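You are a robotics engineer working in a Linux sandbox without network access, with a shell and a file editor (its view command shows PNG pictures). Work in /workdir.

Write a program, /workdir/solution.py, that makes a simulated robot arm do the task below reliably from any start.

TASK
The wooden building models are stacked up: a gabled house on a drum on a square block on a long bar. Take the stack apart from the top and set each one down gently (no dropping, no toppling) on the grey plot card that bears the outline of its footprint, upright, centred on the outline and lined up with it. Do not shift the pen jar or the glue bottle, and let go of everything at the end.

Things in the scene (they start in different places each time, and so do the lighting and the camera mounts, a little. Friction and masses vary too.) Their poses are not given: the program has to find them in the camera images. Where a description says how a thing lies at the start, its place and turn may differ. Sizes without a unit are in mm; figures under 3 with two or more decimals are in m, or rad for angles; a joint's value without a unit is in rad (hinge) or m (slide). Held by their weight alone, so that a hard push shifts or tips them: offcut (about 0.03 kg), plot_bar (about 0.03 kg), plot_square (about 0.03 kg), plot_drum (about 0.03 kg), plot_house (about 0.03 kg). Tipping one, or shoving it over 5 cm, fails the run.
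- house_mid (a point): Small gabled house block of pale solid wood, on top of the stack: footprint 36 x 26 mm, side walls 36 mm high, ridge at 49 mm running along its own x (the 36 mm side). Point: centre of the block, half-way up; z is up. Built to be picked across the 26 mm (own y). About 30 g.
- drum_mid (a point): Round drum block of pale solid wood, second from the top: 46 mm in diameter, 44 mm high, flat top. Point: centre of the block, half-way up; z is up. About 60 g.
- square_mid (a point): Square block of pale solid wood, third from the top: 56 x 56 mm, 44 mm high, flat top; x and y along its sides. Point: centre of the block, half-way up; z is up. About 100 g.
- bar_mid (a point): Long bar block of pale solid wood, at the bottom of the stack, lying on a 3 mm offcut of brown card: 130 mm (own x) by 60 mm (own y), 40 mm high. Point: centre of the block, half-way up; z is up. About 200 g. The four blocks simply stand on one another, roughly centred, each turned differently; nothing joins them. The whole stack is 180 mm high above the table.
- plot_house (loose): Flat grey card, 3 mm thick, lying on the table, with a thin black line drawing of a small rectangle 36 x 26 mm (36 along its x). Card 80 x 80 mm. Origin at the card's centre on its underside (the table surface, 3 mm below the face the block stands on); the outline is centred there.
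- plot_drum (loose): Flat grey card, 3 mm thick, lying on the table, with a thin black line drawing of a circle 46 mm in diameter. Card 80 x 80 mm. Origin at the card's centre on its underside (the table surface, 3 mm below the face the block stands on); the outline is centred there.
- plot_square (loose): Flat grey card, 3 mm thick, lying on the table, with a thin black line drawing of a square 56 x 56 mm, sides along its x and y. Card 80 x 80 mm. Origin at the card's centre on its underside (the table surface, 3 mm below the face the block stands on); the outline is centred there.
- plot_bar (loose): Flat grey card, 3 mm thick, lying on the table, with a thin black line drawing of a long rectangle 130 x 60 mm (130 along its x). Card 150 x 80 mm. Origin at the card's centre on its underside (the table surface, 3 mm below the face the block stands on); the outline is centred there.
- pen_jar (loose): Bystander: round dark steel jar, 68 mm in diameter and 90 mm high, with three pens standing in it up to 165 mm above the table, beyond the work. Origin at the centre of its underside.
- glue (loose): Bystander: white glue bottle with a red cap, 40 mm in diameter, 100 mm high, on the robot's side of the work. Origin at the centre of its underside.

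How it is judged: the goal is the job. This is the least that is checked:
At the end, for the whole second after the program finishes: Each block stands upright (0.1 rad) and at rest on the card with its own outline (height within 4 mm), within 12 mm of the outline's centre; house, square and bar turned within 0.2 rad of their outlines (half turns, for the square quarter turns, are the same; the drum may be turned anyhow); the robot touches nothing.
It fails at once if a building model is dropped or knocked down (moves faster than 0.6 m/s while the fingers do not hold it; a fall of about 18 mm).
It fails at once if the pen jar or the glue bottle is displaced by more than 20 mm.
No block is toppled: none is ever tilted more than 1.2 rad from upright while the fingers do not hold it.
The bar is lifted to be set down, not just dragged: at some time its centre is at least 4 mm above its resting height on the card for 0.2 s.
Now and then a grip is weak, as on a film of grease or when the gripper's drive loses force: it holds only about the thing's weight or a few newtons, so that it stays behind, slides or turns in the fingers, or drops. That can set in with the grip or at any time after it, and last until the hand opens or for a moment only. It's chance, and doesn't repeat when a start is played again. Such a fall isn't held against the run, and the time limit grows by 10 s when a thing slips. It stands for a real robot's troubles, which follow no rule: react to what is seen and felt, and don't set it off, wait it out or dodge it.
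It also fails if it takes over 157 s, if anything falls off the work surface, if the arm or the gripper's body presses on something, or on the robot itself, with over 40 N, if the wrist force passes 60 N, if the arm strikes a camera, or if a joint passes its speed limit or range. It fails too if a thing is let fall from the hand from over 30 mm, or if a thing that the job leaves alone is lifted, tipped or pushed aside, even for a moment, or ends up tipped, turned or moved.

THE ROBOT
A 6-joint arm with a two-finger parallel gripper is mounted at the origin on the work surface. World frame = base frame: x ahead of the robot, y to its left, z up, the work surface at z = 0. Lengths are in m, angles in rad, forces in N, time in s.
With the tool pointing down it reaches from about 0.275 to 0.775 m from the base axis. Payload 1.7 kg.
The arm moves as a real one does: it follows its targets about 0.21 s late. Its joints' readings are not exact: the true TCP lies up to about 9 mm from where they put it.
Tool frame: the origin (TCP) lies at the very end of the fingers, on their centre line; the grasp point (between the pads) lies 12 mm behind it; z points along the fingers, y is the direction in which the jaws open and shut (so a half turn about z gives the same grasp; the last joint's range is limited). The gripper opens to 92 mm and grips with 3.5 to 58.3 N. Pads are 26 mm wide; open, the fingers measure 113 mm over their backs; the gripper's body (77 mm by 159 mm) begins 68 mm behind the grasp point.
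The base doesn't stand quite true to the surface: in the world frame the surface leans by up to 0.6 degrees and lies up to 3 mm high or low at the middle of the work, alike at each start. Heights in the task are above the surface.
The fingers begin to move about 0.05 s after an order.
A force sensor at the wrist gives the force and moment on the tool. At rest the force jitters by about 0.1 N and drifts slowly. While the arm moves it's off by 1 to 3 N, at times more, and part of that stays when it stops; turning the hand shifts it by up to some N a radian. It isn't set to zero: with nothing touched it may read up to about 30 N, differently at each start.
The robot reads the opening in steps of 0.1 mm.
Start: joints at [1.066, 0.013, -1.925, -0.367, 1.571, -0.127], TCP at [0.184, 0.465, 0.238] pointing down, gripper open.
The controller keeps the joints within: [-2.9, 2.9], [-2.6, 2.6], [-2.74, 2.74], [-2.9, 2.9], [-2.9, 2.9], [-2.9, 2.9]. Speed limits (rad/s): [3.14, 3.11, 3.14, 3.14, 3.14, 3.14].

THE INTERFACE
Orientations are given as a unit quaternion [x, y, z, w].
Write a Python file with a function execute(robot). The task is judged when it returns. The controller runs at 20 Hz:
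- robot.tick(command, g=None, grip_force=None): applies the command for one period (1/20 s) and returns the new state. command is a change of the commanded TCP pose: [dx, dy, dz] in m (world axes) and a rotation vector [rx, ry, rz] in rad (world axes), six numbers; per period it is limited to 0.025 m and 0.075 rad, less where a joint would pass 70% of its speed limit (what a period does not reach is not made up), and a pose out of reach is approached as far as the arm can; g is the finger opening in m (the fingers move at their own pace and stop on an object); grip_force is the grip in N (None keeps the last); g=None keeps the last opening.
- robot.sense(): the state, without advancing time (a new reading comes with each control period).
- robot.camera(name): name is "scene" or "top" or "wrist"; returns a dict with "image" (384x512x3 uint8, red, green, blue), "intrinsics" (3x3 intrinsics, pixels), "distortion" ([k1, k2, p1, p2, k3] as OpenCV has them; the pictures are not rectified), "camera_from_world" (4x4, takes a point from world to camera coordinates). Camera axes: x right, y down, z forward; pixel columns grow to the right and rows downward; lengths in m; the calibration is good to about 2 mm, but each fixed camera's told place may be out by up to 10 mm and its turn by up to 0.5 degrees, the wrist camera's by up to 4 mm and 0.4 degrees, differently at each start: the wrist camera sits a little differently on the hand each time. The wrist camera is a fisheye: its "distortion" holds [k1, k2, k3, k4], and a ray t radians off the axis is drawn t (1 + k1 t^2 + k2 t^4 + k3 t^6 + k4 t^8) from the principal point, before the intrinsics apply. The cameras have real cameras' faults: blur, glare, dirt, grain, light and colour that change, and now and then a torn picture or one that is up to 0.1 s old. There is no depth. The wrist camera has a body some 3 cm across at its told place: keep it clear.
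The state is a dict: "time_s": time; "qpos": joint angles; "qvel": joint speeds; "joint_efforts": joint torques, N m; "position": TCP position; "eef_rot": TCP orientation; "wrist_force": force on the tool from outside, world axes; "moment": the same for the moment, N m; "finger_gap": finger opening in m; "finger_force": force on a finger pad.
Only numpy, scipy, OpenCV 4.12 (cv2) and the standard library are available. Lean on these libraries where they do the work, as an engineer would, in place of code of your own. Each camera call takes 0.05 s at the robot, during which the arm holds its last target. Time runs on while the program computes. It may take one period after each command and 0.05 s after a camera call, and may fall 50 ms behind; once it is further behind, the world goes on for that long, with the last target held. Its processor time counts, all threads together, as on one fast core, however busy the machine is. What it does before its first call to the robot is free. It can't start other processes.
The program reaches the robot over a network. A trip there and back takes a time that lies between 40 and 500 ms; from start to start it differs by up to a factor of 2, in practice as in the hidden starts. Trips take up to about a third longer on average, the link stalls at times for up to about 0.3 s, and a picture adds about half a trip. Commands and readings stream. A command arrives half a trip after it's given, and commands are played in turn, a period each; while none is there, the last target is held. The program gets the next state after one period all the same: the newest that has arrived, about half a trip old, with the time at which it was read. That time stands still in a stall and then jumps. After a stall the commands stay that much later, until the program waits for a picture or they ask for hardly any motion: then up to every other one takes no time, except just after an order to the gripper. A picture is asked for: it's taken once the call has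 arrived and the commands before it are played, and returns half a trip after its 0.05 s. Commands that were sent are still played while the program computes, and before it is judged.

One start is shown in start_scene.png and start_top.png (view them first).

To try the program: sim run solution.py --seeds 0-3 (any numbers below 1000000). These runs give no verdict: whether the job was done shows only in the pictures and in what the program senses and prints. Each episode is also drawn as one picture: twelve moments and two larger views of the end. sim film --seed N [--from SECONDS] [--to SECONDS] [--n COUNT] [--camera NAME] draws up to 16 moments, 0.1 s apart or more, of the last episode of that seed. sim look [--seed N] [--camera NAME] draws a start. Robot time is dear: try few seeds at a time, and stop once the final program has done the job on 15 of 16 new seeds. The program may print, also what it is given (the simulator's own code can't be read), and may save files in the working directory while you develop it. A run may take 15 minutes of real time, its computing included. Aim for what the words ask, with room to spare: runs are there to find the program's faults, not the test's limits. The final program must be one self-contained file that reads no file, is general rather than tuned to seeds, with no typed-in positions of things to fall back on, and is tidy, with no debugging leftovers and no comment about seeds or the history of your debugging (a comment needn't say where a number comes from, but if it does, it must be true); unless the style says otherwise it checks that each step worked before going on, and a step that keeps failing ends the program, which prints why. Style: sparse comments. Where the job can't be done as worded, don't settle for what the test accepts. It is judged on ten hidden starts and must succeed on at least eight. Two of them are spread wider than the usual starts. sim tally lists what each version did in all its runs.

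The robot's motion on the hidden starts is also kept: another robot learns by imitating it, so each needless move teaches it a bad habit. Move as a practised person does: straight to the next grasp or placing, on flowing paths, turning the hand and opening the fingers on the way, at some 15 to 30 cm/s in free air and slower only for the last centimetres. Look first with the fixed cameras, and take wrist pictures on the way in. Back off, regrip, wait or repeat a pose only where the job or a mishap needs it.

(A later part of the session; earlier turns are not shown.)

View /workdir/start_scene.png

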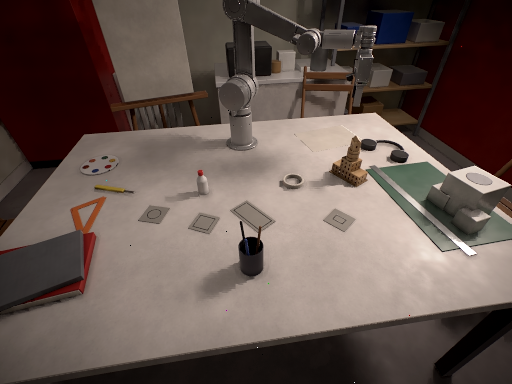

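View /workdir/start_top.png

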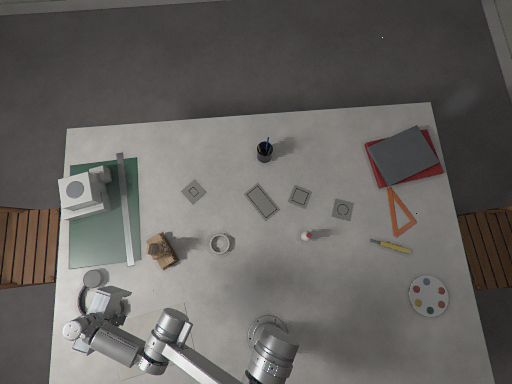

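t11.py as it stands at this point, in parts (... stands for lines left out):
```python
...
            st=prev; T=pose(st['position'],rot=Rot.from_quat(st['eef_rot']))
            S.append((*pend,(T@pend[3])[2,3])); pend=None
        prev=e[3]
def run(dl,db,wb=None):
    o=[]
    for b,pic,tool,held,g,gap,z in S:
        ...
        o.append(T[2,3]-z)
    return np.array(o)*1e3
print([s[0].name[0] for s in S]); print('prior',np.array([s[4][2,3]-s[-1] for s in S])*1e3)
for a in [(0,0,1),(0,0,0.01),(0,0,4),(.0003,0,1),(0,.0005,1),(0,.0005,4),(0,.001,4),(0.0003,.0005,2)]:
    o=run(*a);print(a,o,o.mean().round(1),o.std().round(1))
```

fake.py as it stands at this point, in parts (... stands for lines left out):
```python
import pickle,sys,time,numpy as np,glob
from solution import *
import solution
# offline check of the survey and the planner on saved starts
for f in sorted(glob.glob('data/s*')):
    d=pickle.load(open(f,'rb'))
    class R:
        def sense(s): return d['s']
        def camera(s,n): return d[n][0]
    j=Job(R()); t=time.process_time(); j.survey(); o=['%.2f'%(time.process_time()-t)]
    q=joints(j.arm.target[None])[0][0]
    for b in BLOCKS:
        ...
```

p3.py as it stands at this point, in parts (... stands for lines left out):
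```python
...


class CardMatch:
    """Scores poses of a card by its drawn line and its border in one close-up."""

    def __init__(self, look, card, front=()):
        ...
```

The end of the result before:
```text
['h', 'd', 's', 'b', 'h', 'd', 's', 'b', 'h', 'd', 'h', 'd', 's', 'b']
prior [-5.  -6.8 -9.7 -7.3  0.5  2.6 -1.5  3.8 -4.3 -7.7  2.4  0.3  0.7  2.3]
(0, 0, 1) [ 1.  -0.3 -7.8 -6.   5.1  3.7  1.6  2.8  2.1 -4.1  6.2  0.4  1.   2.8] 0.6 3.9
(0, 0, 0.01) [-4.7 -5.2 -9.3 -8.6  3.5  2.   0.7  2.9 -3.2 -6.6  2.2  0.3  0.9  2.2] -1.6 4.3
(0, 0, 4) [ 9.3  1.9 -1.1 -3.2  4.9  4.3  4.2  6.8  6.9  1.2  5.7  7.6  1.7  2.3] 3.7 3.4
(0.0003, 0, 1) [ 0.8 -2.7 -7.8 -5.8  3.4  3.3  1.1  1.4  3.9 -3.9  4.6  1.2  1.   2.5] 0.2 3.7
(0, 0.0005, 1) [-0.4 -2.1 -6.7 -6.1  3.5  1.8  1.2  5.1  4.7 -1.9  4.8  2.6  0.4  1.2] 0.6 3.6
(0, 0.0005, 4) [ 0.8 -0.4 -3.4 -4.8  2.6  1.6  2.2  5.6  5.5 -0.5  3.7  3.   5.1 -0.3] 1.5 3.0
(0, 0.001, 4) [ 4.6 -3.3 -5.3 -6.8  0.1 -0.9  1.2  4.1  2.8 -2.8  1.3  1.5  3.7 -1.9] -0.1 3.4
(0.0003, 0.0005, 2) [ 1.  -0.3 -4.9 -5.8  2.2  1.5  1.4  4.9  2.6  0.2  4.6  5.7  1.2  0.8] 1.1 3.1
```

```bash
cd /workdir; python3 - <<'E'
s=open('solution.py').read()
a=s.index('def fit('); b=s.index('def resting')
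s=s[:a]+'''PW=0.3
def fit(matches, T, spread, pivot=np.zeros(3), sigmas=(3, 3, 2, 2, 1, 1, 1, 1, 1, 1, 1), count=96, eye=None):
    """Cross-entropy search around T; `spread` is the doubt along and about the three axes.

    With `eye`, the doubt in z is taken along the line of sight from there.
    """
    axes = np.diag(np.asarray(spread, float))
    if eye is not None:
        sight = apply(T, pivot) - eye
        axes[2, :3] = sight / sight[2] * axes[2, 2]
    mean, root = np.zeros(6), np.diag(axes.any(1) * 1.0)
    weights = np.linspace(2, 0.2, count // 8)
    weights /= weights.sum()
    for i, sigma in enumerate(sigmas):
        d = mean + RNG.standard_normal((count if i else 2 * count, 6)) @ root.T
        d[0] = mean
        poses = nudge(T, pivot, d @ axes)
        score = sum(m(poses, sigma) for m in matches) - (1.0 if eye is None else PW) * (d ** 2).sum(1)
        best = d[np.argsort(-score)[:len(weights)]]
        scatter = (best - mean).T * weights @ (best - mean)
        root = np.linalg.cholesky(0.85 * scatter + 0.12 * root @ root.T + 1e-12 * np.eye(6))
        mean = weights @ best
    T = nudge(T, pivot, mean[None] @ axes)
    return T[0], sum(m(T, sigmas[-1]) for m in matches)[0]


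'''+s[b:]
s=s.replace("score + 0.25 * sigma * np.max","score + 0.25 * max(sigma, 1) * np.max")
open('solution.py','w').write(s)
s=open('t11.py').read()
s=s.replace("def run(dl,db,wb=None):","import solution\ndef run(dl,db,wb,pw,sg):\n    solution.PW=pw").replace("count=128)","count=128,eye=np.linalg.inv(pic['camera_from_world'])[:3,3],sigmas=(3,3,2,2,1,1)+(sg,)*6)")
s=s[:s.index('for a in [')]+'''for a in [(dl,db,wb,pw,sg) for sg in (1,.6) for pw in (.3,.03) for dl,db,wb in [(0,0,.01),(0,0,1),(0,.0005,2),(0,.0005,8)]]:
    o=run(*a);print(a,o,o.mean().round(1),o.std().round(1))
'''
open('t11.py','w').write(s)
E
python3 t11.py 02754129 00765525 00206397 02484872
```

```text
['h', 'd', 's', 'b', 'h', 'd', 's', 'b', 'h', 'd', 'h', 'd', 's', 'b']
prior [-5.  -6.8 -9.7 -7.3  0.5  2.6 -1.5  3.8 -4.3 -7.7  2.4  0.3  0.7  2.3]
(0, 0, 0.01, 0.3, 1) [ -8.   -4.4 -10.2  -5.5   4.4   1.8   1.1   2.7  -4.7  -5.6   1.1   0.3   0.7   1.8] -1.8 4.3
(0, 0, 1, 0.3, 1) [ 4.8  3.  -7.2 -5.   5.7  3.6  3.1  2.2 10.4  3.3  6.7  9.   3.2  2.8] 3.3 4.5
(0, 0.0005, 2, 0.3, 1) [ 9.5  0.7 -1.4 -5.7  3.   1.5  1.6 -5.7  6.2  2.1  4.3  7.2  0.3 -2.1] 1.5 4.3
(0, 0.0005, 8, 0.3, 1) [ 9.   0.2  7.9 -1.2  1.8  1.3  2.8 -7.5  4.9 -1.3  4.2  2.6  8.7 -0.6] 2.3 4.3
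(0, 0, 0.01, 0.03, 1) [-20.9   0.2 -14.9  -3.8   5.1   1.6   1.4  -7.4  -5.8   2.   -0.5  -4.2   3.1 -12.9] -4.1 7.4
(0, 0, 1, 0.03, 1) [ 14.2   6.1  10.2  -5.    6.1   3.8   3.3 -18.6  11.7  10.3   6.5  10.2   3.6   3.1] 4.7 7.9
(0, 0.0005, 2, 0.03, 1) [11.   1.4 -0.4 -5.6  3.   1.4  1.7  6.5  8.9  7.9  5.1  7.4  3.9 -2. ] 3.6 4.4
(0, 0.0005, 8, 0.03, 1) [11.   0.3  7.4 -1.   1.9  1.3  2.9  6.6  5.  -1.3  4.2  2.7  9.5 -0.8] 3.6 3.8
(0, 0, 0.01, 0.3, 0.6) [-5.8 -3.5 -9.2 -9.1  4.2  0.8  0.7  3.7 -0.1 -3.4  0.3  0.   1.4  0.9] -1.4 4.1
(0, 0, 1, 0.3, 0.6) [ 5.   1.6 -0.8 -6.3  5.6  3.   1.4  1.4 10.1  2.8  6.1  8.6  1.4  5.3] 3.2 3.9
(0, 0.0005, 2, 0.3, 0.6) [ 9.3 -0.  -0.2 -5.6  2.8  0.9  1.5  5.9  5.8  1.2  3.7  2.   4.7 -2.5] 2.1 3.6
(0, 0.0005, 8, 0.3, 0.6) [ 9.3 -0.3  7.8 -1.2  1.2  0.7  2.7  6.4  5.  -1.8  3.8  1.9  9.  -0.1] 3.2 3.6
(0, 0, 0.01, 0.03, 0.6) [ -4.2  -2.5 -15.9  -5.4   4.6   1.8   1.   -5.4   5.    2.3  -0.9  -2.3   0.6   9.2] -0.9 5.8
(0, 0, 1, 0.03, 0.6) [14.8  4.8 10.4 -4.7  6.   2.9  1.7  1.5 11.5 10.   5.9 10.5  4.2  1.5] 5.8 5.0
(0, 0.0005, 2, 0.03, 0.6) [10.6  0.5  8.6 -4.9  2.9  0.4  1.5 -9.3  6.   7.6  4.3  7.2  4.9 -2.4] 2.7 5.3
(0, 0.0005, 8, 0.03, 0.6) [ 11.   -0.4   8.1  -1.1   1.3   0.5   2.6 -10.5   5.2  -1.9   3.6   1.9   9.5  -0.1] 2.1 5.2
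```

```bash
cd /workdir; python3 - <<'E'
s=open('solution.py').read()
a=s.index('class CardMatch'); b=s.index('def nudge')
s=s[:a]+'''class CardMatch:
    """Scores poses of a card by its drawn line and, less, by its border in one close-up."""

    def __init__(self, look, card, front=()):
        self.look, self.card, self.maps = look, card, {}
        self.seen = 1 - look.grown(look.cover(front) | ~look.valid, 3).astype(F32)
        self.fixed = None

    def anchor(self, T):
        """From now on, count only the parts of the card that are in view at T."""
        self.fixed = [sample(self.seen, *self.look.project(T[None], p)) for p in (self.card.line, self.card.points)]

    def __call__(self, poses, sigma):
        c, look = self.card, self.look
        if sigma not in self.maps:
            s = sigma * look.zoom
            line = (blur(look.light, 2 * s) - blur(look.light, 0.7 * s)).clip(-0.02)
            peak = blur(cv2.dilate(line, np.ones((2 * round(2 * s) + 1,) * 2, np.uint8)), s)
            self.maps[sigma] = line / (peak + 0.04 / sigma), edges(look.light, 0.7 * s, 0.06)
        line, border = self.maps[sigma]
        on_line, (u, v) = look.project(poses, c.line), look.project(poses, c.points)
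        line_seen, border_seen = self.fixed or (sample(self.seen, *on_line), sample(self.seen, u, v))
        score = (sample(line, *on_line) * line_seen).sum(1) * c.line_step * look.scale / look.zoom
        u1, v1 = look.project(poses, c.points + c.steps)
        g = sample(border, u, v)
        darker = ((g[..., 0] * (v - v1) + g[..., 1] * (u1 - u)) * border_seen) @ c.groups
        return score + 0.25 * sigma * np.maximum(darker, -0.4 * darker).sum(1) * look.unit(poses, np.zeros(3))


'''+s[b:]
open('solution.py','w').write(s)
s=open('t11.py').read()
a=s.index("        T,sc=fit("); b=s.index("        o.append")
s=s[:a]+'''        m=CardMatch(Look(pic,g[:3,3],c.radius+.025),c,front)
        T,sc=fit([m],g,resting(.006,0,.02),count=96,sigmas=(3,3,2,2,1,1)); m.anchor(T)
        T,sc=fit([m],T,resting(.001,.004,.01),count=64,sigmas=(sg,)*8,eye=m.look.eye)
'''+s[b:]
s=s.replace("for sg in (1,.6)","for sg in (1,)").replace("(0,.0005,8)","(0,.0003,4)")
open('t11.py','w').write(s)
E
python3 t11.py 02754129 00765525 00206397 02484872
```

```text
['h', 'd', 's', 'b', 'h', 'd', 's', 'b', 'h', 'd', 'h', 'd', 's', 'b']
prior [-5.  -6.8 -9.7 -7.3  0.5  2.6 -1.5  3.8 -4.3 -7.7  2.4  0.3  0.7  2.3]
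(0, 0, 0.01, 0.3, 1) [ -5.   -4.1 -11.1  -8.5   4.3   1.8   2.9   2.1  -5.3  -5.5   2.3   0.2   2.5   3.2] -1.4 4.8
(0, 0, 1, 0.3, 1) [11.6 -0.5 -7.3 -4.2  5.7  3.7  3.4  2.  -3.3 -3.1  7.3  0.3  3.2  1.9] 1.5 4.8
(0, 0.0005, 2, 0.3, 1) [ 2.8  1.2 -2.3 -3.9  2.9  0.8  2.2  1.9  6.1  2.5  4.6  3.8  0.4 -0.5] 1.6 2.5
(0, 0.0003, 4, 0.3, 1) [ 3.2  1.6  7.5 -0.3  3.2  1.6  3.3  2.7  6.4  2.2  4.8  4.4  8.9 -0.7] 3.5 2.6
(0, 0, 0.01, 0.03, 1) [-10.1   0.8 -12.   -9.1   6.    1.2   2.6   0.4  -4.2   0.7   2.1   0.8   3.8   5.3] -0.8 5.5
(0, 0, 1, 0.03, 1) [13.8  7.  -3.8  0.8  5.9  3.6  3.6  5.   5.2 10.5  7.   0.3  4.3  2.1] 4.7 4.2
(0, 0.0005, 2, 0.03, 1) [10.6  2.2  7.8 -0.9  3.1  0.5  2.5  4.6 -4.4  4.8  5.3  9.9  5.7 -2. ] 3.5 4.2
(0, 0.0003, 4, 0.03, 1) [11.2  2.2  9.1  0.5  3.3  1.6  3.3  4.9  4.7  9.3  5.3  5.4  0.9 -9.3] 3.7 4.8
```

```bash
cd /workdir; python3 - <<'E'
s=open('solution.py').read()
s=s.replace("PW=0.3\n","").replace("(1.0 if eye is None else PW) * (d ** 2)","0.6 * (d ** 2)")
s=s.replace("SPEED, CLIMB, CREEP, SPIN = 0.28, 0.2, 0.012, 1.1","SPEED, CLIMB, CREEP, SPIN = 0.28, 0.2, 0.018, 1.1")
s=s.replace("sides = self.pieces(self.border, 0.008)","sides = self.pieces(self.border + 0.0007 * np.sign(self.border), 0.008)  # with its rim of shadow")
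s=s.replace("score + 0.25 * sigma * np.max","score + 0.5 * np.max").replace("by its drawn line and, less, by its border","by its drawn line and its border")
s=s.replace('''        self.fixed = [sample(self.seen, *self.look.project(T[None], p)) for p in (self.card.line, self.card.points)]
''','''        self.fixed = [sample(self.seen, *self.look.project(T[None], p)) for p in (self.card.line, self.card.points)]

    def length_seen(self):
        line, border = (seen.sum() for seen in self.fixed)
        return (line * self.card.line_step + 0.5 * border * 0.008) * self.look.scale / self.look.zoom
''')
s=s.replace('''    def agreement(self, T):
        """Overlap (0 to 1) between the block's picture at T and the wood seen there and just around."""
        look = self.look
''','''    def convinces(self, T, score):
        """Whether enough edges match at T, with wood inside the block's outline and none just around it."""
        look = self.look
''').replace('''        return (inside * (2 * look.wooden).clip(0, 1)).sum() / (inside.sum() + (around * look.wooden).sum() + 1)
''','''        overlap = (inside * (2 * look.wooden).clip(0, 1)).sum() / (inside.sum() + (around * look.wooden).sum() + 1)
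        self.info = f"ov {overlap:.2f} q {score * look.zoom / (look.scale * self.block.radius):.2f}"
        return overlap > 0.82 and score * look.zoom > 1.2 * look.scale * self.block.radius
''')
s=s.replace('''    def twins(self):''','''    def rests(self):
        """The ways it can lie on a level surface, each with the turn after which it looks the same."""
        yield np.eye(4), self.turn
        for axis in ("xy" if self.turn > 2 else "x"):
            T = pose(rot=Rot.from_euler(axis, np.pi / 2))
            yield moved(T, -apply(T, self.corners)[:, 2].min() * UP), 2 * np.pi

    def twins(self):''')
s=s.replace('''# ---------------------------------------------------------------- the layout''','''def best_fit(matches, starts, spread, pivot, **search):
    return max((fit(matches, T, spread, pivot, **search) for T in starts), key=lambda found: found[1])


def stray_wood(pic, known, slack):
    """Lines of sight (eye, direction) to thick patches of wood that are none of the known blocks."""
    T, K, D = pic["camera_from_world"], pic["intrinsics"], np.asarray(pic["distortion"])
    lens = cv2.fisheye if len(D) == 4 else cv2
    wood = (blur(channels(pic["image"], pic)[1], 1) > 0.13).astype(np.uint8)
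    if lens is not cv2:
        wood[Look.HAND_ROW:] = 0
    taken = np.zeros_like(wood)
    for block, place in known.items():
        pts = apply(T @ place, np.vstack([block.corners, block.points]))
        if pts[:, 2].min() > 0.01:
            uv = lens.projectPoints(pts[None], np.zeros(3), np.zeros(3), K, D)[0]
            cv2.fillConvexPoly(taken, cv2.convexHull(uv.reshape(-1, 2).astype(np.int32)), 1)
    wood[cv2.dilate(taken, np.ones((2 * slack + 1,) * 2, np.uint8)) > 0] = 0
    wood = cv2.morphologyEx(wood, cv2.MORPH_OPEN, np.ones((5, 5), np.uint8))
    world = np.linalg.inv(T)
    return [(world[:3, 3], world[:3, :3] @ np.r_[lens.undistortPoints(centre[None, None], K, D)[0, 0], 1])
            for centre in cv2.connectedComponentsWithStats(wood)[3][1:]]


def meet(sight, z):
    eye, direction = sight
    return eye + direction * (z - eye[2]) / min(direction[2], -1e-3)


# ---------------------------------------------------------------- the layout''')
s=s.replace('''        fits = [fit(matches, stack[block] @ pose(yaw=a), resting(0.003, 0, 0.2 * (block.turn > 0)),
                    sigmas=(1,) * 4, count=48) for a in turns]
        stack[block] = max(fits, key=lambda f: f[1])[0]
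''','''        stack[block] = best_fit(matches, [stack[block] @ pose(yaw=a) for a in turns],
                                resting(0.003, 0, 0.2 * (block.turn > 0)), block.centre, sigmas=(1,) * 4, count=48)[0]
''')
s=s.replace('''def approach(start, goal):
    """The last centimetres down to a goal, with the sideways part done early."""''','''def approach(start, goal, overlap):
    """The last centimetres down to a goal; the sideways part ends `overlap` periods into the descent."""''')
s=s.replace("max(len(across) - 7, 0)","max(len(across) - overlap, 0)")
a=s.index('def grasps('); 
s=s[:a]+'''def grasps(block, plain):
    """Ways to hold a block, each with a cost; leaning the hand makes room or turns a fallen block up."""
    shifts = {HOUSE: 0.009, BAR: 0.025}.get(block)
    options = [(0.0, 0.0, 0.0, 0.0)] if plain else product(
        [0.0, np.pi / 2] if block is HOUSE else [0.0], [0.0, 0.3, -0.3, 0.55, -0.55, 0.8, -0.8],
        [0.0, shifts, -shifts] if shifts else [0.0], [0.0, 0.007])
    for side, lean, along, raised in options:
        tool = pose(yaw=side) @ pose([along, 0, 0.026 + raised], rot=Rot.from_euler("YX", [lean, np.pi]))
        cost = side + 4 * abs(lean) + (1 if along else 0) + 100 * raised
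        yield Grasp(tool @ pose(0.012 * UP), block.size[0 if side else 1]), cost


# ---------------------------------------------------------------- the arm

class Arm:
    def __init__(self, robot):
        self.robot = robot
        self.state = robot.sense()
        self.target = self.tool
        self.mount = np.linalg.inv(robot.camera("wrist")["camera_from_world"] @ self.tool)
        self.fresh = True
        self.held = None  # the finger gap while a block is held
        self.last_held = self.state["position"]

    @property
    def tool(self):
        return pose(self.state["position"], rot=Rot.from_quat(self.state["eef_rot"]))

    @property
    def gap(self):
        return self.state["finger_gap"]

    def step(self, T=None, gap=None, force=None):
        T = self.target if T is None else T
        turn = Rot.from_matrix(T[:3, :3] @ self.target[:3, :3].T).as_rotvec()
        state = self.robot.tick(np.r_[T[:3, 3] - self.target[:3, 3], turn], gap, force)
        self.fresh = state["time_s"] > self.state["time_s"] + 0.02
        self.state, self.target = state, T
        if self.held and self.gap > self.held - 0.002:
            self.last_held = state["position"]

    def follow(self, poses, gap=None, above=-1.0):
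        """Play a path; the fingers go to `gap` once the tool is `above` a height."""
        for i, T in enumerate(poses):
            if gap is not None and (self.state["position"][2] > above or i >= len(poses) - 4):
                self.step(T, gap)
                gap = None
            else:
                self.step(T)
            if self.held and self.gap < 0.006:
                for k in np.minimum(i + np.array([1, 2, 2, 3]), len(poses) - 1):
                    self.step(poses[k])
                raise Mishap("it slipped out of the fingers")

    def settle(self, within):
        """Wait for the lagging arm; if it stays off, a command was clipped, and the rest is made up."""
        goal = self.target
        for _ in range(3):
            for _ in range(20):
                if np.linalg.norm(self.state["position"] - goal[:3, 3]) < within:
                    return
                self.step()
            self.target = self.tool
            self.follow(approach(self.target, goal, 9))
        raise Failure("the arm does not reach its target")

    def wait_for_grip(self):
        gaps = [self.gap]
        for _ in range(40):
            self.step()
            if self.fresh:
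                gaps.append(self.gap)
                still = gaps[-2] - gaps[-1] < 0.0006
                if still and (self.state["finger_force"] > 1 or len(gaps) > 10):
                    return

    def picture(self):
        """A wrist picture and the tool's pose when it was taken."""
        pic = self.robot.camera("wrist")
        self.state = self.robot.sense()
        return pic, np.linalg.inv(self.mount @ pic["camera_from_world"])

    def touch_down(self, goal, depth):
        """Lower a held block to `goal`, or at most `depth` further; returns whether the wrist felt it land."""
        path = list(approach(self.target, moved(goal, 0.007 * UP), 9))
        forces, sunk, gap = [self.state["wrist_force"][2]], 0.0, self.gap
        for i in range(len(path) + 60):
            if i > len(path) - 5 and self.fresh:
                sunk = min(sunk + CREEP * DT, 0.007 + depth)
            self.step(moved(path[min(i, len(path) - 1)], -sunk * UP))
            if self.gap < gap - 0.005:
                self.step(moved(self.target, 0.02 * UP), gap + 0.015)
                raise Mishap("it slipped out of the fingers")
            height = self.state["position"][2] - goal[2, 3]
            push = self.state["wrist_force"][2] - np.median(forces[-8:])
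            if push > (2 if height < 0.009 else 6):
                return True
            if height < 0.002 - depth:
                break
            if self.fresh:
                forces.append(self.state["wrist_force"][2])
        return False


# ---------------------------------------------------------------- the job

class Job:
    def __init__(self, robot):
        self.robot, self.arm = robot, Arm(robot)
        self.blocks, self.cards, self.bystanders = self.survey()
        self.registered = False  # whether the layout has been tied to the arm by a wrist picture
        self.bias = 0.0  # how far along the jaws the wrist camera misplaces things
        self.lift = 0.0  # how far the hand must rise before it moves away
        self.done = []

    def say(self, text):
        print(f"{self.arm.state['time_s']:5.1f} s  {text}")

    def survey(self):
        for _ in range(ATTEMPTS):
            top, scene = (Plan(self.robot.camera(name)) for name in ("top", "scene"))
            try:
                blocks = find_stack(top, scene)
                stack, jar = blocks[BAR][:3, 3], find_jar(top, scene)
                glue = find_glue(top, scene, stack, jar)
                return blocks, find_cards(top, scene, stack), np.vstack([JAR + jar, GLUE + glue])
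            except Mishap as trouble:
                self.say(trouble)
        raise Failure("the fixed cameras do not show the layout")

    def obstacles(self, *but):
        return np.vstack([self.bystanders] + [apply(T, np.vstack([b.points[::3], b.corners]))
                                              for b, T in self.blocks.items() if b not in (*but, OFFCUT)])

    def pile(self, block):
        """The block and what lies under it."""
        return [block] + [b for b, T in self.blocks.items()
                          if b is not block and np.linalg.norm((T - self.blocks[block])[:2, 3]) < 0.03]

    def fingers(self, tool):
        return [(corners, tool) for corners in finger_corners(self.arm.gap)]

    def choose(self, block):
        """The grasp, and the block's twins at picking and placing, with most room and least turning."""
        start, twins = self.blocks[block], np.array(block.twins())
        floor = apply(start, block.corners)[:, 2].min()
        points = self.obstacles(*self.pile(block)), self.obstacles(block)
        q = joints(self.arm.target[None])[0][0]
        heading = q[0] - q[5]
        least, choice = np.inf, None
        for plain in (True, False):
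            for grasp, cost in grasps(block, plain):
                picks, places = start @ twins @ grasp.tool, self.cards[block] @ twins @ grasp.tool
                tip = picks[:, 2, 3] - 0.013 * np.abs(picks[:, 2, 0])
                usable = (np.abs(picks[:, 2, 1]) < 0.2) & (picks[:, 2, 2] < -0.65) & (tip > floor + 0.004)
                if cost > least or not usable.any():
                    continue
                costs, yaws = [], []
                for poses, gap, pts in zip((picks, places), (grasp.opening, grasp.release), points):
                    q, ok, _ = joints(poses)
                    ok &= joints(pose(0.07 * UP) @ poses)[1] & (np.abs(q[:, 5]) < 2.5)
                    room = distances(poses, hand_boxes(gap), pts).min(1)
                    costs.append(np.where(ok, 400 * (MARGIN - room).clip(0) + 0.1 * q[:, 5] ** 2, np.inf))
                    yaws.append(q[:, 0] - q[:, 5])
                strain = np.where(usable, costs[0], np.inf)[:, None] + costs[1]
                total = cost + strain + 0.7 * (np.abs(yaws[0] - heading)[:, None] + np.abs(yaws[0][:, None] - yaws[1]))
                i, j = np.unravel_index(total.argmin(), total.shape)
                if total[i, j] < least:
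                    least, choice, easy = total[i, j], (grasp, twins[i], twins[j]), strain[i, j] < 1.2
            if choice and easy:
                break
        if choice is None:
            raise Failure(f"the {block.name} cannot be taken as it lies")
        return choice

    # ------------------------------------------------------------ wrist pictures

    def sight_block(self, block):
        """Refine the pose of a resting block, and of what lies under it."""
        pile, guess = self.pile(block), self.blocks[block]
        for retry in range(3):
            pic, tool = self.arm.picture()
            fingers = self.fingers(tool)
            unsure = retry or not self.registered
            look = Look(pic, apply(guess, block.centre), 0.085 if unsure else min(block.radius + 0.03, 0.09))
            chosen = pile[:2] if self.registered else [HOUSE, BAR, OFFCUT]
            shift = register(look, self.blocks, chosen, resting(0.011 if unsure else 0.006, 0.004, 0), fingers,
                             sigmas=(3, 3, 2, 2, 2, 1, 1), count=96 if unsure else 64)
            blocks = {b: moved(T, shift) if b in pile else T for b, T in self.blocks.items()}
            match = match_among(look, blocks, block, fingers)
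            starts = [blocks[block]]
            if lean_of(guess) < 0.3 and len(pile) > 2 and block.turn or retry:
                starts += [blocks[block] @ pose(yaw=a) for a in np.arange(np.pi / 4, block.turn - 0.01, np.pi / 4)
                           if lean_of(guess) < 0.3]
            turning = 0.12 if block.turn or lean_of(guess) > 0.3 else 0
            T, score = best_fit([match], starts, resting(0.002 * (1 + retry), 0.002, turning), block.centre,
                                sigmas=(2, 2, 1, 1, 1, 1), count=64, eye=look.eye)
            ok = match.convinces(T, score)
            self.say(f"DBG sight {block.name} {(shift*1e3).round(1)} {((T - blocks[block])[:3, 3]*1e3).round(1)} {wrap(yaw_of(T) - yaw_of(guess)):.2f} {match.info}")
            if ok:
                self.blocks = {**blocks, block: T}
                if not self.registered:
                    shift = shift * [1, 1, 0.6]
                    self.cards = {b: moved(C, shift) for b, C in self.cards.items()}
                    self.bystanders = self.bystanders + shift * [1, 1, 0]
                    self.registered = True
                return T
        raise Missing("it is not where it should be")

    def sight_held(self, block, grasp, pic):
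        """The block's pose in the tool's frame; it may have slid, or swung between the pads."""
        guess, pivot = np.linalg.inv(grasp.tool), apply(grasp.tool, -0.012 * UP)
        pic = {**pic, "camera_from_world": np.linalg.inv(self.arm.mount)}
        match = BlockMatch(Look(pic, apply(guess, block.centre), block.radius + 0.025), block)
        T, score = fit([match], guess, [0.003, 0.002, 0.004, 0, 0, 0], pivot, (3, 2, 2, 1, 1, 1, 1, 1), 64)
        swung, better = fit([match], T, [0.002, 0.001, 0.002, 0, 0.12, 0], pivot, (2, 2, 1, 1, 1, 1), 64)
        if better > 1.12 * score:
            T, score = swung, better
        if not match.convinces(T, 0.5 * score):
            slips = [[x, 0, z, 0, a, 0] for x in (-0.008, 0.008) for z in (0, 0.014) for a in np.arange(-1.2, 1.3, 0.4)]
            T = best_fit([match], nudge(guess, pivot, np.array(slips)), [0.005, 0.002, 0.005, 0, 0.15, 0], pivot,
                         sigmas=(3, 3, 2, 2, 1), count=48)[0]
            T, score = fit([match], T, [0.002, 0.001, 0.002, 0, 0.05, 0], pivot, (2, 1, 1, 1, 1, 1), 64)
        ok = match.convinces(T, score)
        self.say(f"DBG held {((T - guess)[:3, 3]*1e3).round(1)} {Rot.from_matrix(T[:3,:3]@guess[:3,:3].T).as_rotvec()[1]:.2f} {better/score:.2f} {match.info}")
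        return T if ok else None

    def sight_card(self, block, pic, tool, held, doubt):
        card, guess = CARDS[block], self.cards[block]
        look = Look(pic, guess[:3, 3], card.radius + 0.025)
        match = CardMatch(look, card, self.fingers(tool) + [(block.corners, tool @ held)])
        T = fit([match], guess, resting(doubt, 0, 0.02), sigmas=(3, 3, 2, 2, 1, 1), count=128)[0]
        match.anchor(T)
        T, score = fit([match], T, resting(0.001, 0.004, 0.01), sigmas=(1,) * 7, count=64, eye=look.eye)
        self.say(f"DBG card {((T - guess)[:3, 3]*1e3).round(1)} {wrap(yaw_of(T) - yaw_of(guess)):.3f} q {score / match.length_seen():.2f} len {match.length_seen():.0f}")
        return T if score > max(0.4 * match.length_seen(), 15) else None

    # ------------------------------------------------------------ steps

    def reach(self, block, grasp, twin):
        """Fly to just above the grasp, opening the fingers on the way."""
        arm = self.arm
        goal = self.blocks[block] @ twin @ grasp.tool
        top = apply(self.blocks[block], block.corners)[:, 2].max()
        hover = moved(goal, (top + (0.034 if self.registered else 0.044) - goal[2, 3]) * UP)
        path = route(arm.target, hover, self.lift, hand_boxes(max(arm.gap, grasp.opening)), self.obstacles())
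        arm.follow(eased(path), grasp.opening, arm.target[2, 3] + self.lift - 0.01)
        self.lift = 0.0

    def take(self, block, grasp, twin):
        arm = self.arm
        goal = self.blocks[block] @ twin @ grasp.tool
        if Rot.from_matrix(goal[:3, :3].T @ arm.target[:3, :3]).magnitude() > 0.4:
            raise Mishap("it is turned otherwise than it seemed")
        arm.follow(approach(arm.target, moved(goal, -self.bias * goal[:3, 1]), 7))
        arm.settle(0.009)
        arm.step(gap=0.0, force=block.grip)

    def carry(self, block, grasp, twin):
        arm = self.arm
        hover = moved(self.cards[block] @ twin @ grasp.tool, 0.052 * UP)
        # Arrive a little short, or to one side, so that the block does not hide its card from the camera.
        back = (arm.target - hover)[:3, 3] * [1, 1, 0]
        back *= 0.025 / max(np.linalg.norm(back), 0.025)
        ahead = hover[:3, 0] * [1, 1, 0]
        hover = moved(hover, back - ahead * max(back @ ahead, 0))
        load = apply(np.linalg.inv(grasp.tool), block.corners)
        boxes = hand_boxes(grasp.width) + [np.array([load.min(0), load.max(0)])]
        path = route(arm.target, hover, 0.022, boxes, self.obstacles(block))
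        arm.wait_for_grip()
        if abs(arm.gap - grasp.width) > 0.004:
            raise Mishap(f"the fingers closed to {arm.gap * 1000:.0f} mm")
        arm.held = arm.gap
        arm.follow(eased(path))

    def place(self, block, grasp, twin):
        arm = self.arm
        for retry in range(3):
            pic, tool = arm.picture()
            if arm.gap < 0.006:
                raise Mishap("it slipped out of the fingers")
            held = self.sight_held(block, grasp, pic)
            expected = np.linalg.inv(grasp.tool) if held is None else held
            card = self.sight_card(block, pic, tool, expected, 0.006 + 0.003 * retry)
            if held is not None and card is not None:
                self.bias = np.clip(held[1, 3], -0.005, 0.005)
                break
        else:
            self.say(f"no clear wrist view of the {block.name} over its card; lowering it by feel")
        if card is not None:
            self.cards[block] = card
        goal = self.cards[block] @ twin @ np.linalg.inv(expected)
        if not joints(goal[None])[1][0] or goal[2, 2] > -0.6:
            goal[:3, :3] = arm.target[:3, :3]
            goal[2, 3] += self.cards[block][2, 3] - apply(goal @ expected, block.corners)[:, 2].min()
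        tip = goal[2, 3] - 0.013 * abs(goal[2, 0]) - self.cards[block][2, 3]
        felt = arm.touch_down(goal, np.clip(tip - 0.003, 0.004, 0.011))
        height = arm.state["position"][2]
        self.say(f"DBG touch {felt} {(height - goal[2, 3])*1e3:.1f} cardz {(self.cards[block][2,3]+height - goal[2, 3])*1e3:.1f}")
        arm.held = None
        arm.step(moved(arm.target, np.clip(height - arm.target[2, 3], 0, 0.02) * UP), arm.gap + 0.018)
        if felt and abs(height - goal[2, 3]) < 0.009:
            level = self.cards[block][2, 3] + height - goal[2, 3]
            self.cards = {b: moved(C, (level - C[2, 3]) * UP) for b, C in self.cards.items()}
        self.blocks[block] = self.cards[block] @ twin
        self.rise_over(block)

    def rise_over(self, block):
        top = apply(self.blocks[block], block.corners)[:, 2].max()
        self.lift = max(top + 0.016 - self.arm.target[2, 3], 0.0)

    def misfit(self, block):
        """How far a block stands from its outline, and whether that is near enough."""
        T, card = self.blocks[block], self.cards[block]
        off = np.linalg.norm((T - card)[:2, 3])
        turned = abs(wrap(yaw_of(T) - yaw_of(card), block.turn)) if block.turn else 0.0
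        good = off < 0.006 and turned < 0.12 and lean_of(T) < 0.1
        return f"{off * 1000:.1f} mm and {turned:.2f} rad off its outline", good

    def inspect(self, block):
        expected = self.blocks[block]
        for _ in range(2):
            self.blocks[block] = expected
            self.sight_block(block)
            text, good = self.misfit(block)
            if good:
                return self.say(f"the {block.name} stands {text}")
        raise Mishap(f"it stands {text}")

    # ------------------------------------------------------------ mishaps

    def recognise(self, block, pic, tool, sight):
        """The pose of a block that rests somehow along a line of sight, on the table or on another block."""
        table = self.cards[block][2, 3] - CARD
        spot = meet(sight, table + 0.02)
        others = {b: T for b, T in self.blocks.items() if b is not block}
        floors = [table]
        for b, T in others.items():
            top = apply(T, b.corners)[:, 2].max()
            above = apply(np.linalg.inv(T), meet(sight, top + 0.02))
            if b not in (HOUSE, OFFCUT) and (np.abs(above[:2]) < b.size[:2] / 2 + 0.015).all():
                floors.append(top)
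        look = Look(pic, spot, block.radius + 0.05)
        found = []
        for floor, (rest, period) in product(floors, block.rests()):
            centre = meet(sight, floor + apply(rest, block.centre)[2])
            starts = [pose(yaw=a) @ rest for a in np.arange(0, max(period, 0.1) - 0.01, np.pi / 6)]
            starts = [moved(T, centre - apply(T, block.centre)) for T in starts]
            match = match_among(look, {**others, block: starts[0]}, block, self.fingers(tool))
            turning = 0.2 * (period > 0)
            T = best_fit([match], starts, resting(0.007, 0, turning), block.centre, sigmas=(3, 2, 2, 1, 1), count=48)[0]
            T, score = fit([match], T, resting(0.002, 0.003, turning / 3), block.centre, (2, 1, 1, 1, 1), 64, look.eye)
            ok = match.convinces(T, score)
            self.say(f"DBG rest {floor:.3f} {lean_of(T):.1f} {score:.0f} {match.info}")
            if ok:
                found.append((score, T))
        return max(found, key=lambda f: f[0])[1] if found else None

    def look_down_at(self, block, spot):
        """Fly to where the wrist camera has a free view of a spot."""
        arm = self.arm
        points = self.obstacles(block)
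        radius, azimuth = np.clip(np.hypot(*spot[:2]) - 0.04, 0.31, 0.72), np.arctan2(spot[1], spot[0])
        xy = radius * np.array([np.cos(azimuth), np.sin(azimuth)])
        near = points[np.linalg.norm(points[:, :2] - xy, axis=1) < 0.09, 2]
        goal = pose([*xy, max(0.11, near.max(initial=0) + 0.03)], rot=Rot.from_euler("ZX", [azimuth, np.pi]))
        arm.follow(eased(route(arm.target, goal, self.lift, hand_boxes(0.092), points)))
        self.lift = 0.0

    def search(self, block, spot):
        """Find a lost block, starting at the spot where it was last known."""
        visited = []
        for _ in range(ATTEMPTS):
            self.look_down_at(block, spot)
            visited.append(spot)
            others = {b: T for b, T in self.blocks.items() if b is not block}
            pic, tool = self.arm.picture()
            sights = stray_wood(pic, others, 4)
            eye = (tool @ self.arm.mount)[:3, 3]
            near = sorted((s for s in sights if np.linalg.norm((meet(s, 0.02) - eye)[:2]) < 0.17),
                          key=lambda s: np.linalg.norm(meet(s, 0.02) - spot))
            on_pile = [(eye, apply(T, (b.size[2] + 0.02) * UP) - eye) for b, T in others.items()
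                       if np.linalg.norm((T[:3, 3] - spot)[:2]) < 0.08 and b in (DRUM, SQUARE, BAR)]
            for sight in near[:3] + on_pile[:1]:
                T = self.recognise(block, pic, tool, sight)
                if T is not None:
                    self.blocks[block] = T
                    return self.say(f"found the {block.name} {'upright' if lean_of(T) < 0.3 else 'on its side'}")
            for name in ("top", "scene"):
                sights += stray_wood(self.robot.camera(name), others, 5)
            spots = [p for p in (meet(s, 0.02) for s in sights) if 0.2 < np.hypot(*p[:2]) < 0.82 and p[0] > 0
                     and min(np.linalg.norm((p - v)[:2]) for v in visited) > 0.03]
            if not spots:
                break
            spot = min(spots, key=lambda p: np.linalg.norm((p - visited[0])[:2]))
        raise Failure(f"the {block.name} cannot be found")

    def recover(self, block, trouble):
        """Open the empty hand and, if the block has got away, find it again."""
        arm = self.arm
        dropped, arm.held = arm.held is not None, None
        spot = arm.last_held if dropped else self.blocks[block][:3, 3]
        if dropped or arm.state["finger_force"] > 0.5 or arm.gap < 0.006:
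            arm.step(gap=min(max(arm.gap, block.size[1]) + 0.03, 0.092))
            for _ in range(5):
                arm.step()
        stayed = np.linalg.norm((spot - self.blocks[block][:3, 3])[:2]) < 0.03
        if isinstance(trouble, Missing) or not stayed:
            self.lift = max(0.07 - arm.target[2, 3], 0.0)
            self.search(block, spot)
            where = apply(self.blocks[block], block.centre)
            self.done = [b for b in self.done if np.linalg.norm(self.blocks[b][:3, 3] - where) > 0.06 + b.radius]
        else:
            self.rise_over(block)

    # ------------------------------------------------------------ the whole

    def deliver(self, block):
        for _ in range(ATTEMPTS):
            try:
                grasp, taken, placed = self.choose(block)
                self.reach(block, grasp, taken)
                self.sight_block(block)
                text, good = self.misfit(block)
                if good:
                    return self.say(f"the {block.name} stands {text}")
                self.take(block, grasp, taken)
                self.carry(block, grasp, placed)
                self.place(block, grasp, placed)
                return self.inspect(block)
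            except Mishap as trouble:
                self.say(f"{block.name}: {trouble}")
                self.recover(block, trouble)
        raise Failure(f"the {block.name} could not be placed in {ATTEMPTS} attempts")

    def run(self):
        while len(self.done) < len(BLOCKS):
            block = next(b for b in BLOCKS if b not in self.done)
            self.deliver(block)
            self.done.append(block)
        self.arm.follow(approach(self.arm.target, moved(self.arm.target, (self.lift + 0.02) * UP), 9))
        self.arm.settle(0.006)


def execute(robot):
    try:
        Job(robot).run()
    except Failure as reason:
        print(f"stopped: {reason}")
'''
s=s.replace('''    """A step went wrong; the block has to be found and taken again."""
''','''    """A step went wrong, and can be tried again."""


class Missing(Mishap):
    """A block is not where it was expected."""
''').replace("from functools import cached_property\n","from functools import cached_property\nfrom itertools import product\n")
open('solution.py','w').write(s)
s=open('wrap.txt').read()
s=s.replace("m.look.range<0.5:","m.look.range<0.5 and (k.get('count',a[3] if len(a)>3 else 0)==64):")
open('wrap.txt','w').write(s)
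E
cat > fz.py <<'E'
import sys
from show import *
for k in sys.argv[1:]:
    S=[e[3] for e in load(k) if e[0]=='t']; f=np.array([s['wrist_force'][2] for s in S]); z=np.array([s['position'][2] for s in S])
    d=np.array([f[i]-np.median(f[max(0,i-8):i]) for i in range(1,len(f))]); down=np.diff(z)<0
    x=d[down&(np.abs(d)<4)]; print(k,x.std().round(2),np.sort(x)[-8:].round(1))
E
python3 fz.py 02754129 00765525 00206397 02484872; sed -i 's/j=Job(R()); t=time.process_time(); j.survey();/t=time.process_time(); j=Job(R());/' fake.py; python3 fake.py | cut -c1-60; sh dev.sh 4-7
```

```text
02754129 0.81 [2.8 3.2 3.3 3.3 3.3 3.6 3.7 3.8]
00765525 0.83 [3.1 3.7 3.7 3.8 3.8 3.9 3.9 4. ]
00206397 0.7 [2.2 2.2 2.3 2.4 2.4 3.1 3.1 3.4]
02484872 0.76 [2.6 2.8 3.  3.1 3.2 3.4 3.7 3.9]
s00 0.37 | 0.00 0.00 n49,30 z0.24,0.17 lean0.0 h14 x0 room10
s01 0.32 | 0.00 0.00 n52,40 z0.24,0.17 lean0.0 h14 x0 room23
s02 0.32 | 0.00 0.00 n73,45 z0.24,0.17 lean0.0 h14 x0 room10
s03 0.31 | 0.00 0.00 n66,50 z0.24,0.17 lean0.0 h14 x0 room12
s04 0.33 | 0.00 0.00 n67,56 z0.24,0.17 lean0.0 h14 x0 room36
s05 0.30 | 0.00 0.00 n52,63 z0.24,0.17 lean0.0 h14 x0 room56
s06 0.30 | 0.00 0.00 n35,32 z0.24,0.17 lean0.0 h14 x0 room68
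s07 0.30 | 0.00 0.01 n48,50 z0.24,0.17 lean0.0 h14 x0 room40
s08 0.30 | 0.00 0.01 n23,71 z0.24,0.17 lean0.0 h14 x0 room14
s09 0.29 | 0.00 0.00 n53,45 z0.24,0.17 lean0.0 h14 x0 room33
s10 0.32 | 0.00 0.00 n66,34 z0.24,0.17 lean0.0 h14 x0 room73
s11 0.33 | 0.00 0.00 n74,38 z0.24,0.17 lean0.0 h14 x0 room91
s12 0.31 | 0.00 0.01 n51,41 z0.24,0.17 lean0.0 h14 x0 room25
s13 0.29 | 0.00 0.00 n46,43 z0.24,0.17 lean0.0 h14 x0 room38
s14 0.28 | 0.00 0.00 n60,26 z0.24,0.17 lean0.0 h14 x0 room83
s15 0.28 | 0.00 0.00 n45,56 z0.24,0.17 lean0.0 h14 x0 room16
s16 0.30 | 0.06 0.01 n46,47 z0.24,0.17 lean0.3 h15 x-4 room2
s17 0.32 | 0.00 0.00 n55,34 z0.24,0.17 lean0.0 h14 x0 room17
[ 1.06628155  0.00874026 -1.92584731 -0.362483    1.57080209
seed 4: ran (33.62 s, 0.19 s of it while the program computed)
  peaks (forces smoothed over 0.04 s; joint_speed as a share of its limit): {'wrist_N': 11.83, 'joint_speed': 0.25}
  printed:
    key 06218477
      4.4 s  DBG sight house [  5.6  -0.9 -10.4] [1.5 0.7 0.3] -0.01 ov 0.98 q 2.37
      8.9 s  DBG held [-2.9 -1.4  8.8] 0.00 1.02 ov 0.90 q 3.46
      8.9 s  DBG card [-5.6 -3.5  1.8] 0.011 q 0.67 len 115
     10.3 s  DBG touch True -7.8 cardz -9.3
     10.5 s  DBG sight house [ 1.3  1.2 -0.3] [ 0.8 -0.   0.4] -0.04 ov 0.97 q 2.99
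     10.5 s  the house stands 2.4 mm and 0.04 rad off its outline
     13.7 s  DBG sight drum [5.1 1.3 3.5] [0.1 1.2 2.1] 0.00 ov 0.99 q 1.63
     17.1 s  DBG held [-3.3 -0.   8.8] 0.00 1.01 ov 0.94 q 3.58
     17.1 s  DBG card [-5.3  1.3  1.4] 0.019 q 0.65 len 101
     18.1 s  DBG touch True 2.3 cardz -5.6
     18.3 s  DBG sight drum [ 3.2 -0.8  1.2] [-0.1  0.  -0.2] 0.00 ov 0.98 q 3.71
     18.3 s  the drum stands 3.2 mm and 0.00 rad off its outline
     20.6 s  DBG sight square [-4.7 -0.1 -4.4] [ 2.1 -2.3  2.5] -0.01 ov 0.99 q 3.07
     23.1 s  DBG held [-3.3  0.7  6.3] 0.00 1.01 ov 0.97 q 5.49
     23.1 s  DBG card [-0.3  1.4 -2.1] 0.003 q 0.64 len 190
     24.4 s  DBG touch True -2.6 cardz -10.3
     24.6 s  DBG sight square [ 2.2 -0.7  1.1] [-0.5  0.4 -1.7] -0.00 ov 0.99 q 4.56
     24.6 s  the square stands 1.7 mm and 0.00 rad off its outline
     26.1 s  DBG sight bar [ 0.7 -1.8  2. ] [-1.5  1.7 -2.5] -0.00 ov 0.99 q 3.79
     30.2 s  DBG held [-1.   0.3  3.8] 0.00 1.01 ov 0.98 q 2.76
     30.2 s  DBG card [-4.9  2.  -0.9] -0.001 q 0.68 len 64
     31.2 s  DBG touch True 2.6 cardz -8.6
     31.4 s  DBG sight bar [ 3.9 -0.2  1.3] [ 0.   0.  -0.5] 0.00 ov 0.99 q 3.02
     31.4 s  the bar stands 3.9 mm and 0.00 rad off its outline
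seed 5: ran (37.49 s, 0.2 s of it while the program computed)
  peaks (forces smoothed over 0.04 s; joint_speed as a share of its limit): {'wrist_N': 17.83, 'joint_speed': 0.3}
  printed:
    key 01176802
      3.8 s  DBG sight house [-5.6 -3.1 -6.6] [ 3.6  2.3 -0.4] -0.01 ov 0.98 q 3.13
      8.5 s  DBG held [-3.   0.3  4.6] 0.00 1.01 ov 0.93 q 3.91
      8.5 s  DBG card [ 3.7  0.8 -1.5] -0.001 q 0.65 len 214
     10.1 s  DBG touch True -7.2 cardz -9.7
     10.3 s  DBG sight house [ 1.4 -1.4  0.7] [-0.2  0.2 -0.9] -0.05 ov 0.96 q 3.95
     10.3 s  the house stands 1.6 mm and 0.05 rad off its outline
     13.9 s  DBG sight drum [ 4.  -1.2  2.1] [0.8 0.  0.7] 0.00 ov 0.99 q 2.52
     17.0 s  DBG held [-1.3  1.9  4.9] 0.00 1.00 ov 0.95 q 4.22
     17.0 s  DBG card [ 0.2 -0.9  7.8] -0.013 q 0.68 len 194
     18.2 s  DBG touch True -2.4 cardz -4.3
     18.4 s  DBG sight drum [2.  0.4 0.9] [ 0.   0.2 -0.4] 0.00 ov 0.98 q 3.59
     18.4 s  the drum stands 2.1 mm and 0.00 rad off its outline
     20.5 s  DBG sight square [-0.8  1.5  0.1] [-0.4  0.  -1.7] 0.08 ov 0.99 q 4.29
     24.5 s  DBG held [-1.1  1.3  4.2] 0.00 1.02 ov 0.97 q 5.00
     24.5 s  DBG card [3.6 1.  0.2] 0.009 q 0.71 len 195
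     25.7 s  DBG touch True -2.7 cardz -6.9
     25.9 s  DBG sight square [ 2.6 -1.   2.2] [-0.2  0.3 -1.1] -0.00 ov 0.99 q 3.71
     25.9 s  the square stands 2.5 mm and 0.00 rad off its outline
     28.7 s  DBG sight bar [-4.3  2.4 -7.2] [ 3.9 -2.3  4.1] 0.03 ov 0.99 q 2.97
     33.6 s  DBG held [-1.1  1.3  2.3] 0.00 1.00 ov 0.98 q 2.54
     33.6 s  DBG card [ 6.1  1.  -0.4] 0.008 q 0.71 len 249
     34.9 s  DBG touch True -1.0 cardz -8.3
     35.2 s  DBG sight bar [ 1.7 -2.3  1.2] [ 0.6 -0.3 -1.2] 0.00 ov 0.99 q 3.10
     35.2 s  the bar stands 3.4 mm and 0.00 rad off its outline
seed 6: ran (32.0 s, 0.19 s of it while the program computed)
  peaks (forces smoothed over 0.04 s; joint_speed as a share of its limit): {'wrist_N': 9.97, 'joint_speed': 0.35}
  printed:
    key 02713133
      2.8 s  DBG sight house [-5.5  6.7 -1.3] [-0.1  0.3 -0.2] -0.06 ov 0.99 q 2.99
      5.9 s  DBG held [-2.9  0.8  4.3] 0.00 1.00 ov 0.93 q 3.49
      5.9 s  DBG card [ 1.6 -3.8  0.2] -0.003 q 0.59 len 207
      7.4 s  DBG touch True -8.4 cardz -6.0
      7.6 s  DBG sight house [ 1.9 -0.5  3.7] [0.4 0.5 0.1] -0.05 ov 0.97 q 3.47
      7.6 s  the house stands 2.3 mm and 0.05 rad off its outline
      9.6 s  DBG sight drum [ 0.9 -0.6 -1.7] [ 0.3 -0.1  0.6] 0.00 ov 0.99 q 2.56
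     13.2 s  DBG held [-0.6  1.8  1.5] 0.00 1.02 ov 0.97 q 3.57
     13.2 s  DBG card [ 1.8 -4.1  7. ] 0.010 q 0.59 len 196
     14.5 s  DBG touch True -3.2 cardz -2.1
     14.9 s  DBG sight drum [ 3.  -0.2  1.7] [-0. -0.  0.] 0.00 ov 0.97 q 3.62
     14.9 s  the drum stands 3.0 mm and 0.00 rad off its outline
     17.5 s  DBG sight square [-1.6  0.3  0.7] [-3.9  2.7 -1.4] -0.04 ov 0.99 q 3.11
     20.5 s  DBG held [ 0.6  1.8 -0. ] 0.00 1.00 ov 0.97 q 4.31
     20.5 s  DBG card [ 3.8 -7.1  2. ] 0.015 q 0.63 len 216
     21.7 s  DBG touch True -0.8 cardz -0.9
     21.9 s  DBG sight square [2.5 0.8 1.2] [-0.5  0.1 -1.1] -0.01 ov 0.99 q 3.16
     21.9 s  the square stands 2.2 mm and 0.01 rad off its outline
     23.9 s  DBG sight bar [-7.   2.4 -8.5] [ 6.7 -2.4  7.3] -0.02 ov 0.94 q 3.38
     28.3 s  DBG held [-1.7  1.5  0.2] 0.00 1.03 ov 0.97 q 2.86
     28.3 s  DBG card [ 0.6 -1.5 -2.1] 0.011 q 0.61 len 250
     29.6 s  DBG touch True -2.0 cardz -5.0
     29.7 s  DBG sight bar [ 1.2 -0.9  0.3] [ 0.1  0.1 -0.7] -0.00 ov 0.97 q 2.34
     29.7 s  the bar stands 1.5 mm and 0.00 rad off its outline
seed 7: ran (32.22 s, 0.19 s of it while the program computed)
  peaks (forces smoothed over 0.04 s; joint_speed as a share of its limit): {'wrist_N': 14.42, 'joint_speed': 0.42}
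  printed:
    key 01472401
      3.4 s  DBG sight house [-5.1  3.9 -3. ] [ 0.1 -3.  -1.7] 0.09 ov 0.98 q 2.96
      6.8 s  DBG held [-3.4 -2.4  6.2] 0.00 1.10 ov 0.96 q 4.23
      6.8 s  DBG card [-0.5 -0.  -4.2] 0.001 q 0.67 len 126
      8.2 s  DBG touch True -7.0 cardz -10.0
      8.4 s  DBG sight house [ 1.1 -0.3  2.9] [1.1 1.  1. ] -0.07 ov 0.97 q 3.89
      8.4 s  the house stands 2.3 mm and 0.07 rad off its outline
     11.2 s  DBG sight drum [-1.  -4.2 -5.8] [0.3 0.1 0.6] 0.00 ov 0.99 q 2.39
     15.2 s  DBG held [ 2.1 -0.6 -2.4] 0.00 1.02 ov 0.96 q 4.56
     15.2 s  DBG card [ 3.  -5.5 11. ] 0.011 q 0.60 len 163
     16.3 s  DBG touch True -0.1 cardz 0.9
     16.5 s  DBG sight drum [ 1.7  1.  -0.6] [-0.  0.  0.] 0.00 ov 0.99 q 4.22
     16.5 s  the drum stands 2.0 mm and 0.00 rad off its outline
     19.1 s  DBG sight square [-0.8  0.   1.6] [1.4 0.6 1.8] 0.04 ov 0.99 q 3.68
     21.9 s  DBG held [-0.6 -0.2  3.2] 0.00 1.03 ov 0.98 q 5.67
     21.9 s  DBG card [ 0.6 -5.2 -2.2] 0.012 q 0.69 len 188
     23.2 s  DBG touch True -1.9 cardz -3.2
     23.5 s  DBG sight square [3.  1.5 1.1] [-0.  -0.1 -0.4] -0.00 ov 0.99 q 4.90
     23.5 s  the square stands 3.3 mm and 0.00 rad off its outline
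     25.9 s  DBG sight bar [-1.5  3.6  0.6] [ 1.5 -1.5  2.5] 0.03 ov 0.99 q 3.74
     28.7 s  DBG held [-0.1 -0.6  6.3] 0.00 1.04 ov 0.99 q 3.49
     28.7 s  DBG card [-0.7 -1.1 -2.3] 0.005 q 0.69 len 173
     29.8 s  DBG touch True -0.0 cardz -5.4
     30.0 s  DBG sight bar [ 2.1 -0.1  0.9] [ 0.  -0.1 -0.2] 0.00 ov 1.00 q 3.49
     30.0 s  the bar stands 2.1 mm and 0.00 rad off its outline
seed 4 drawn, picture: /workdir/pics/film_32_4.png
seed 5 drawn, picture: /workdir/pics/film_32_5.png
seed 6 drawn, picture: /workdir/pics/film_32_6.png
seed 7 drawn, picture: /workdir/pics/film_32_7.png
4 run
```

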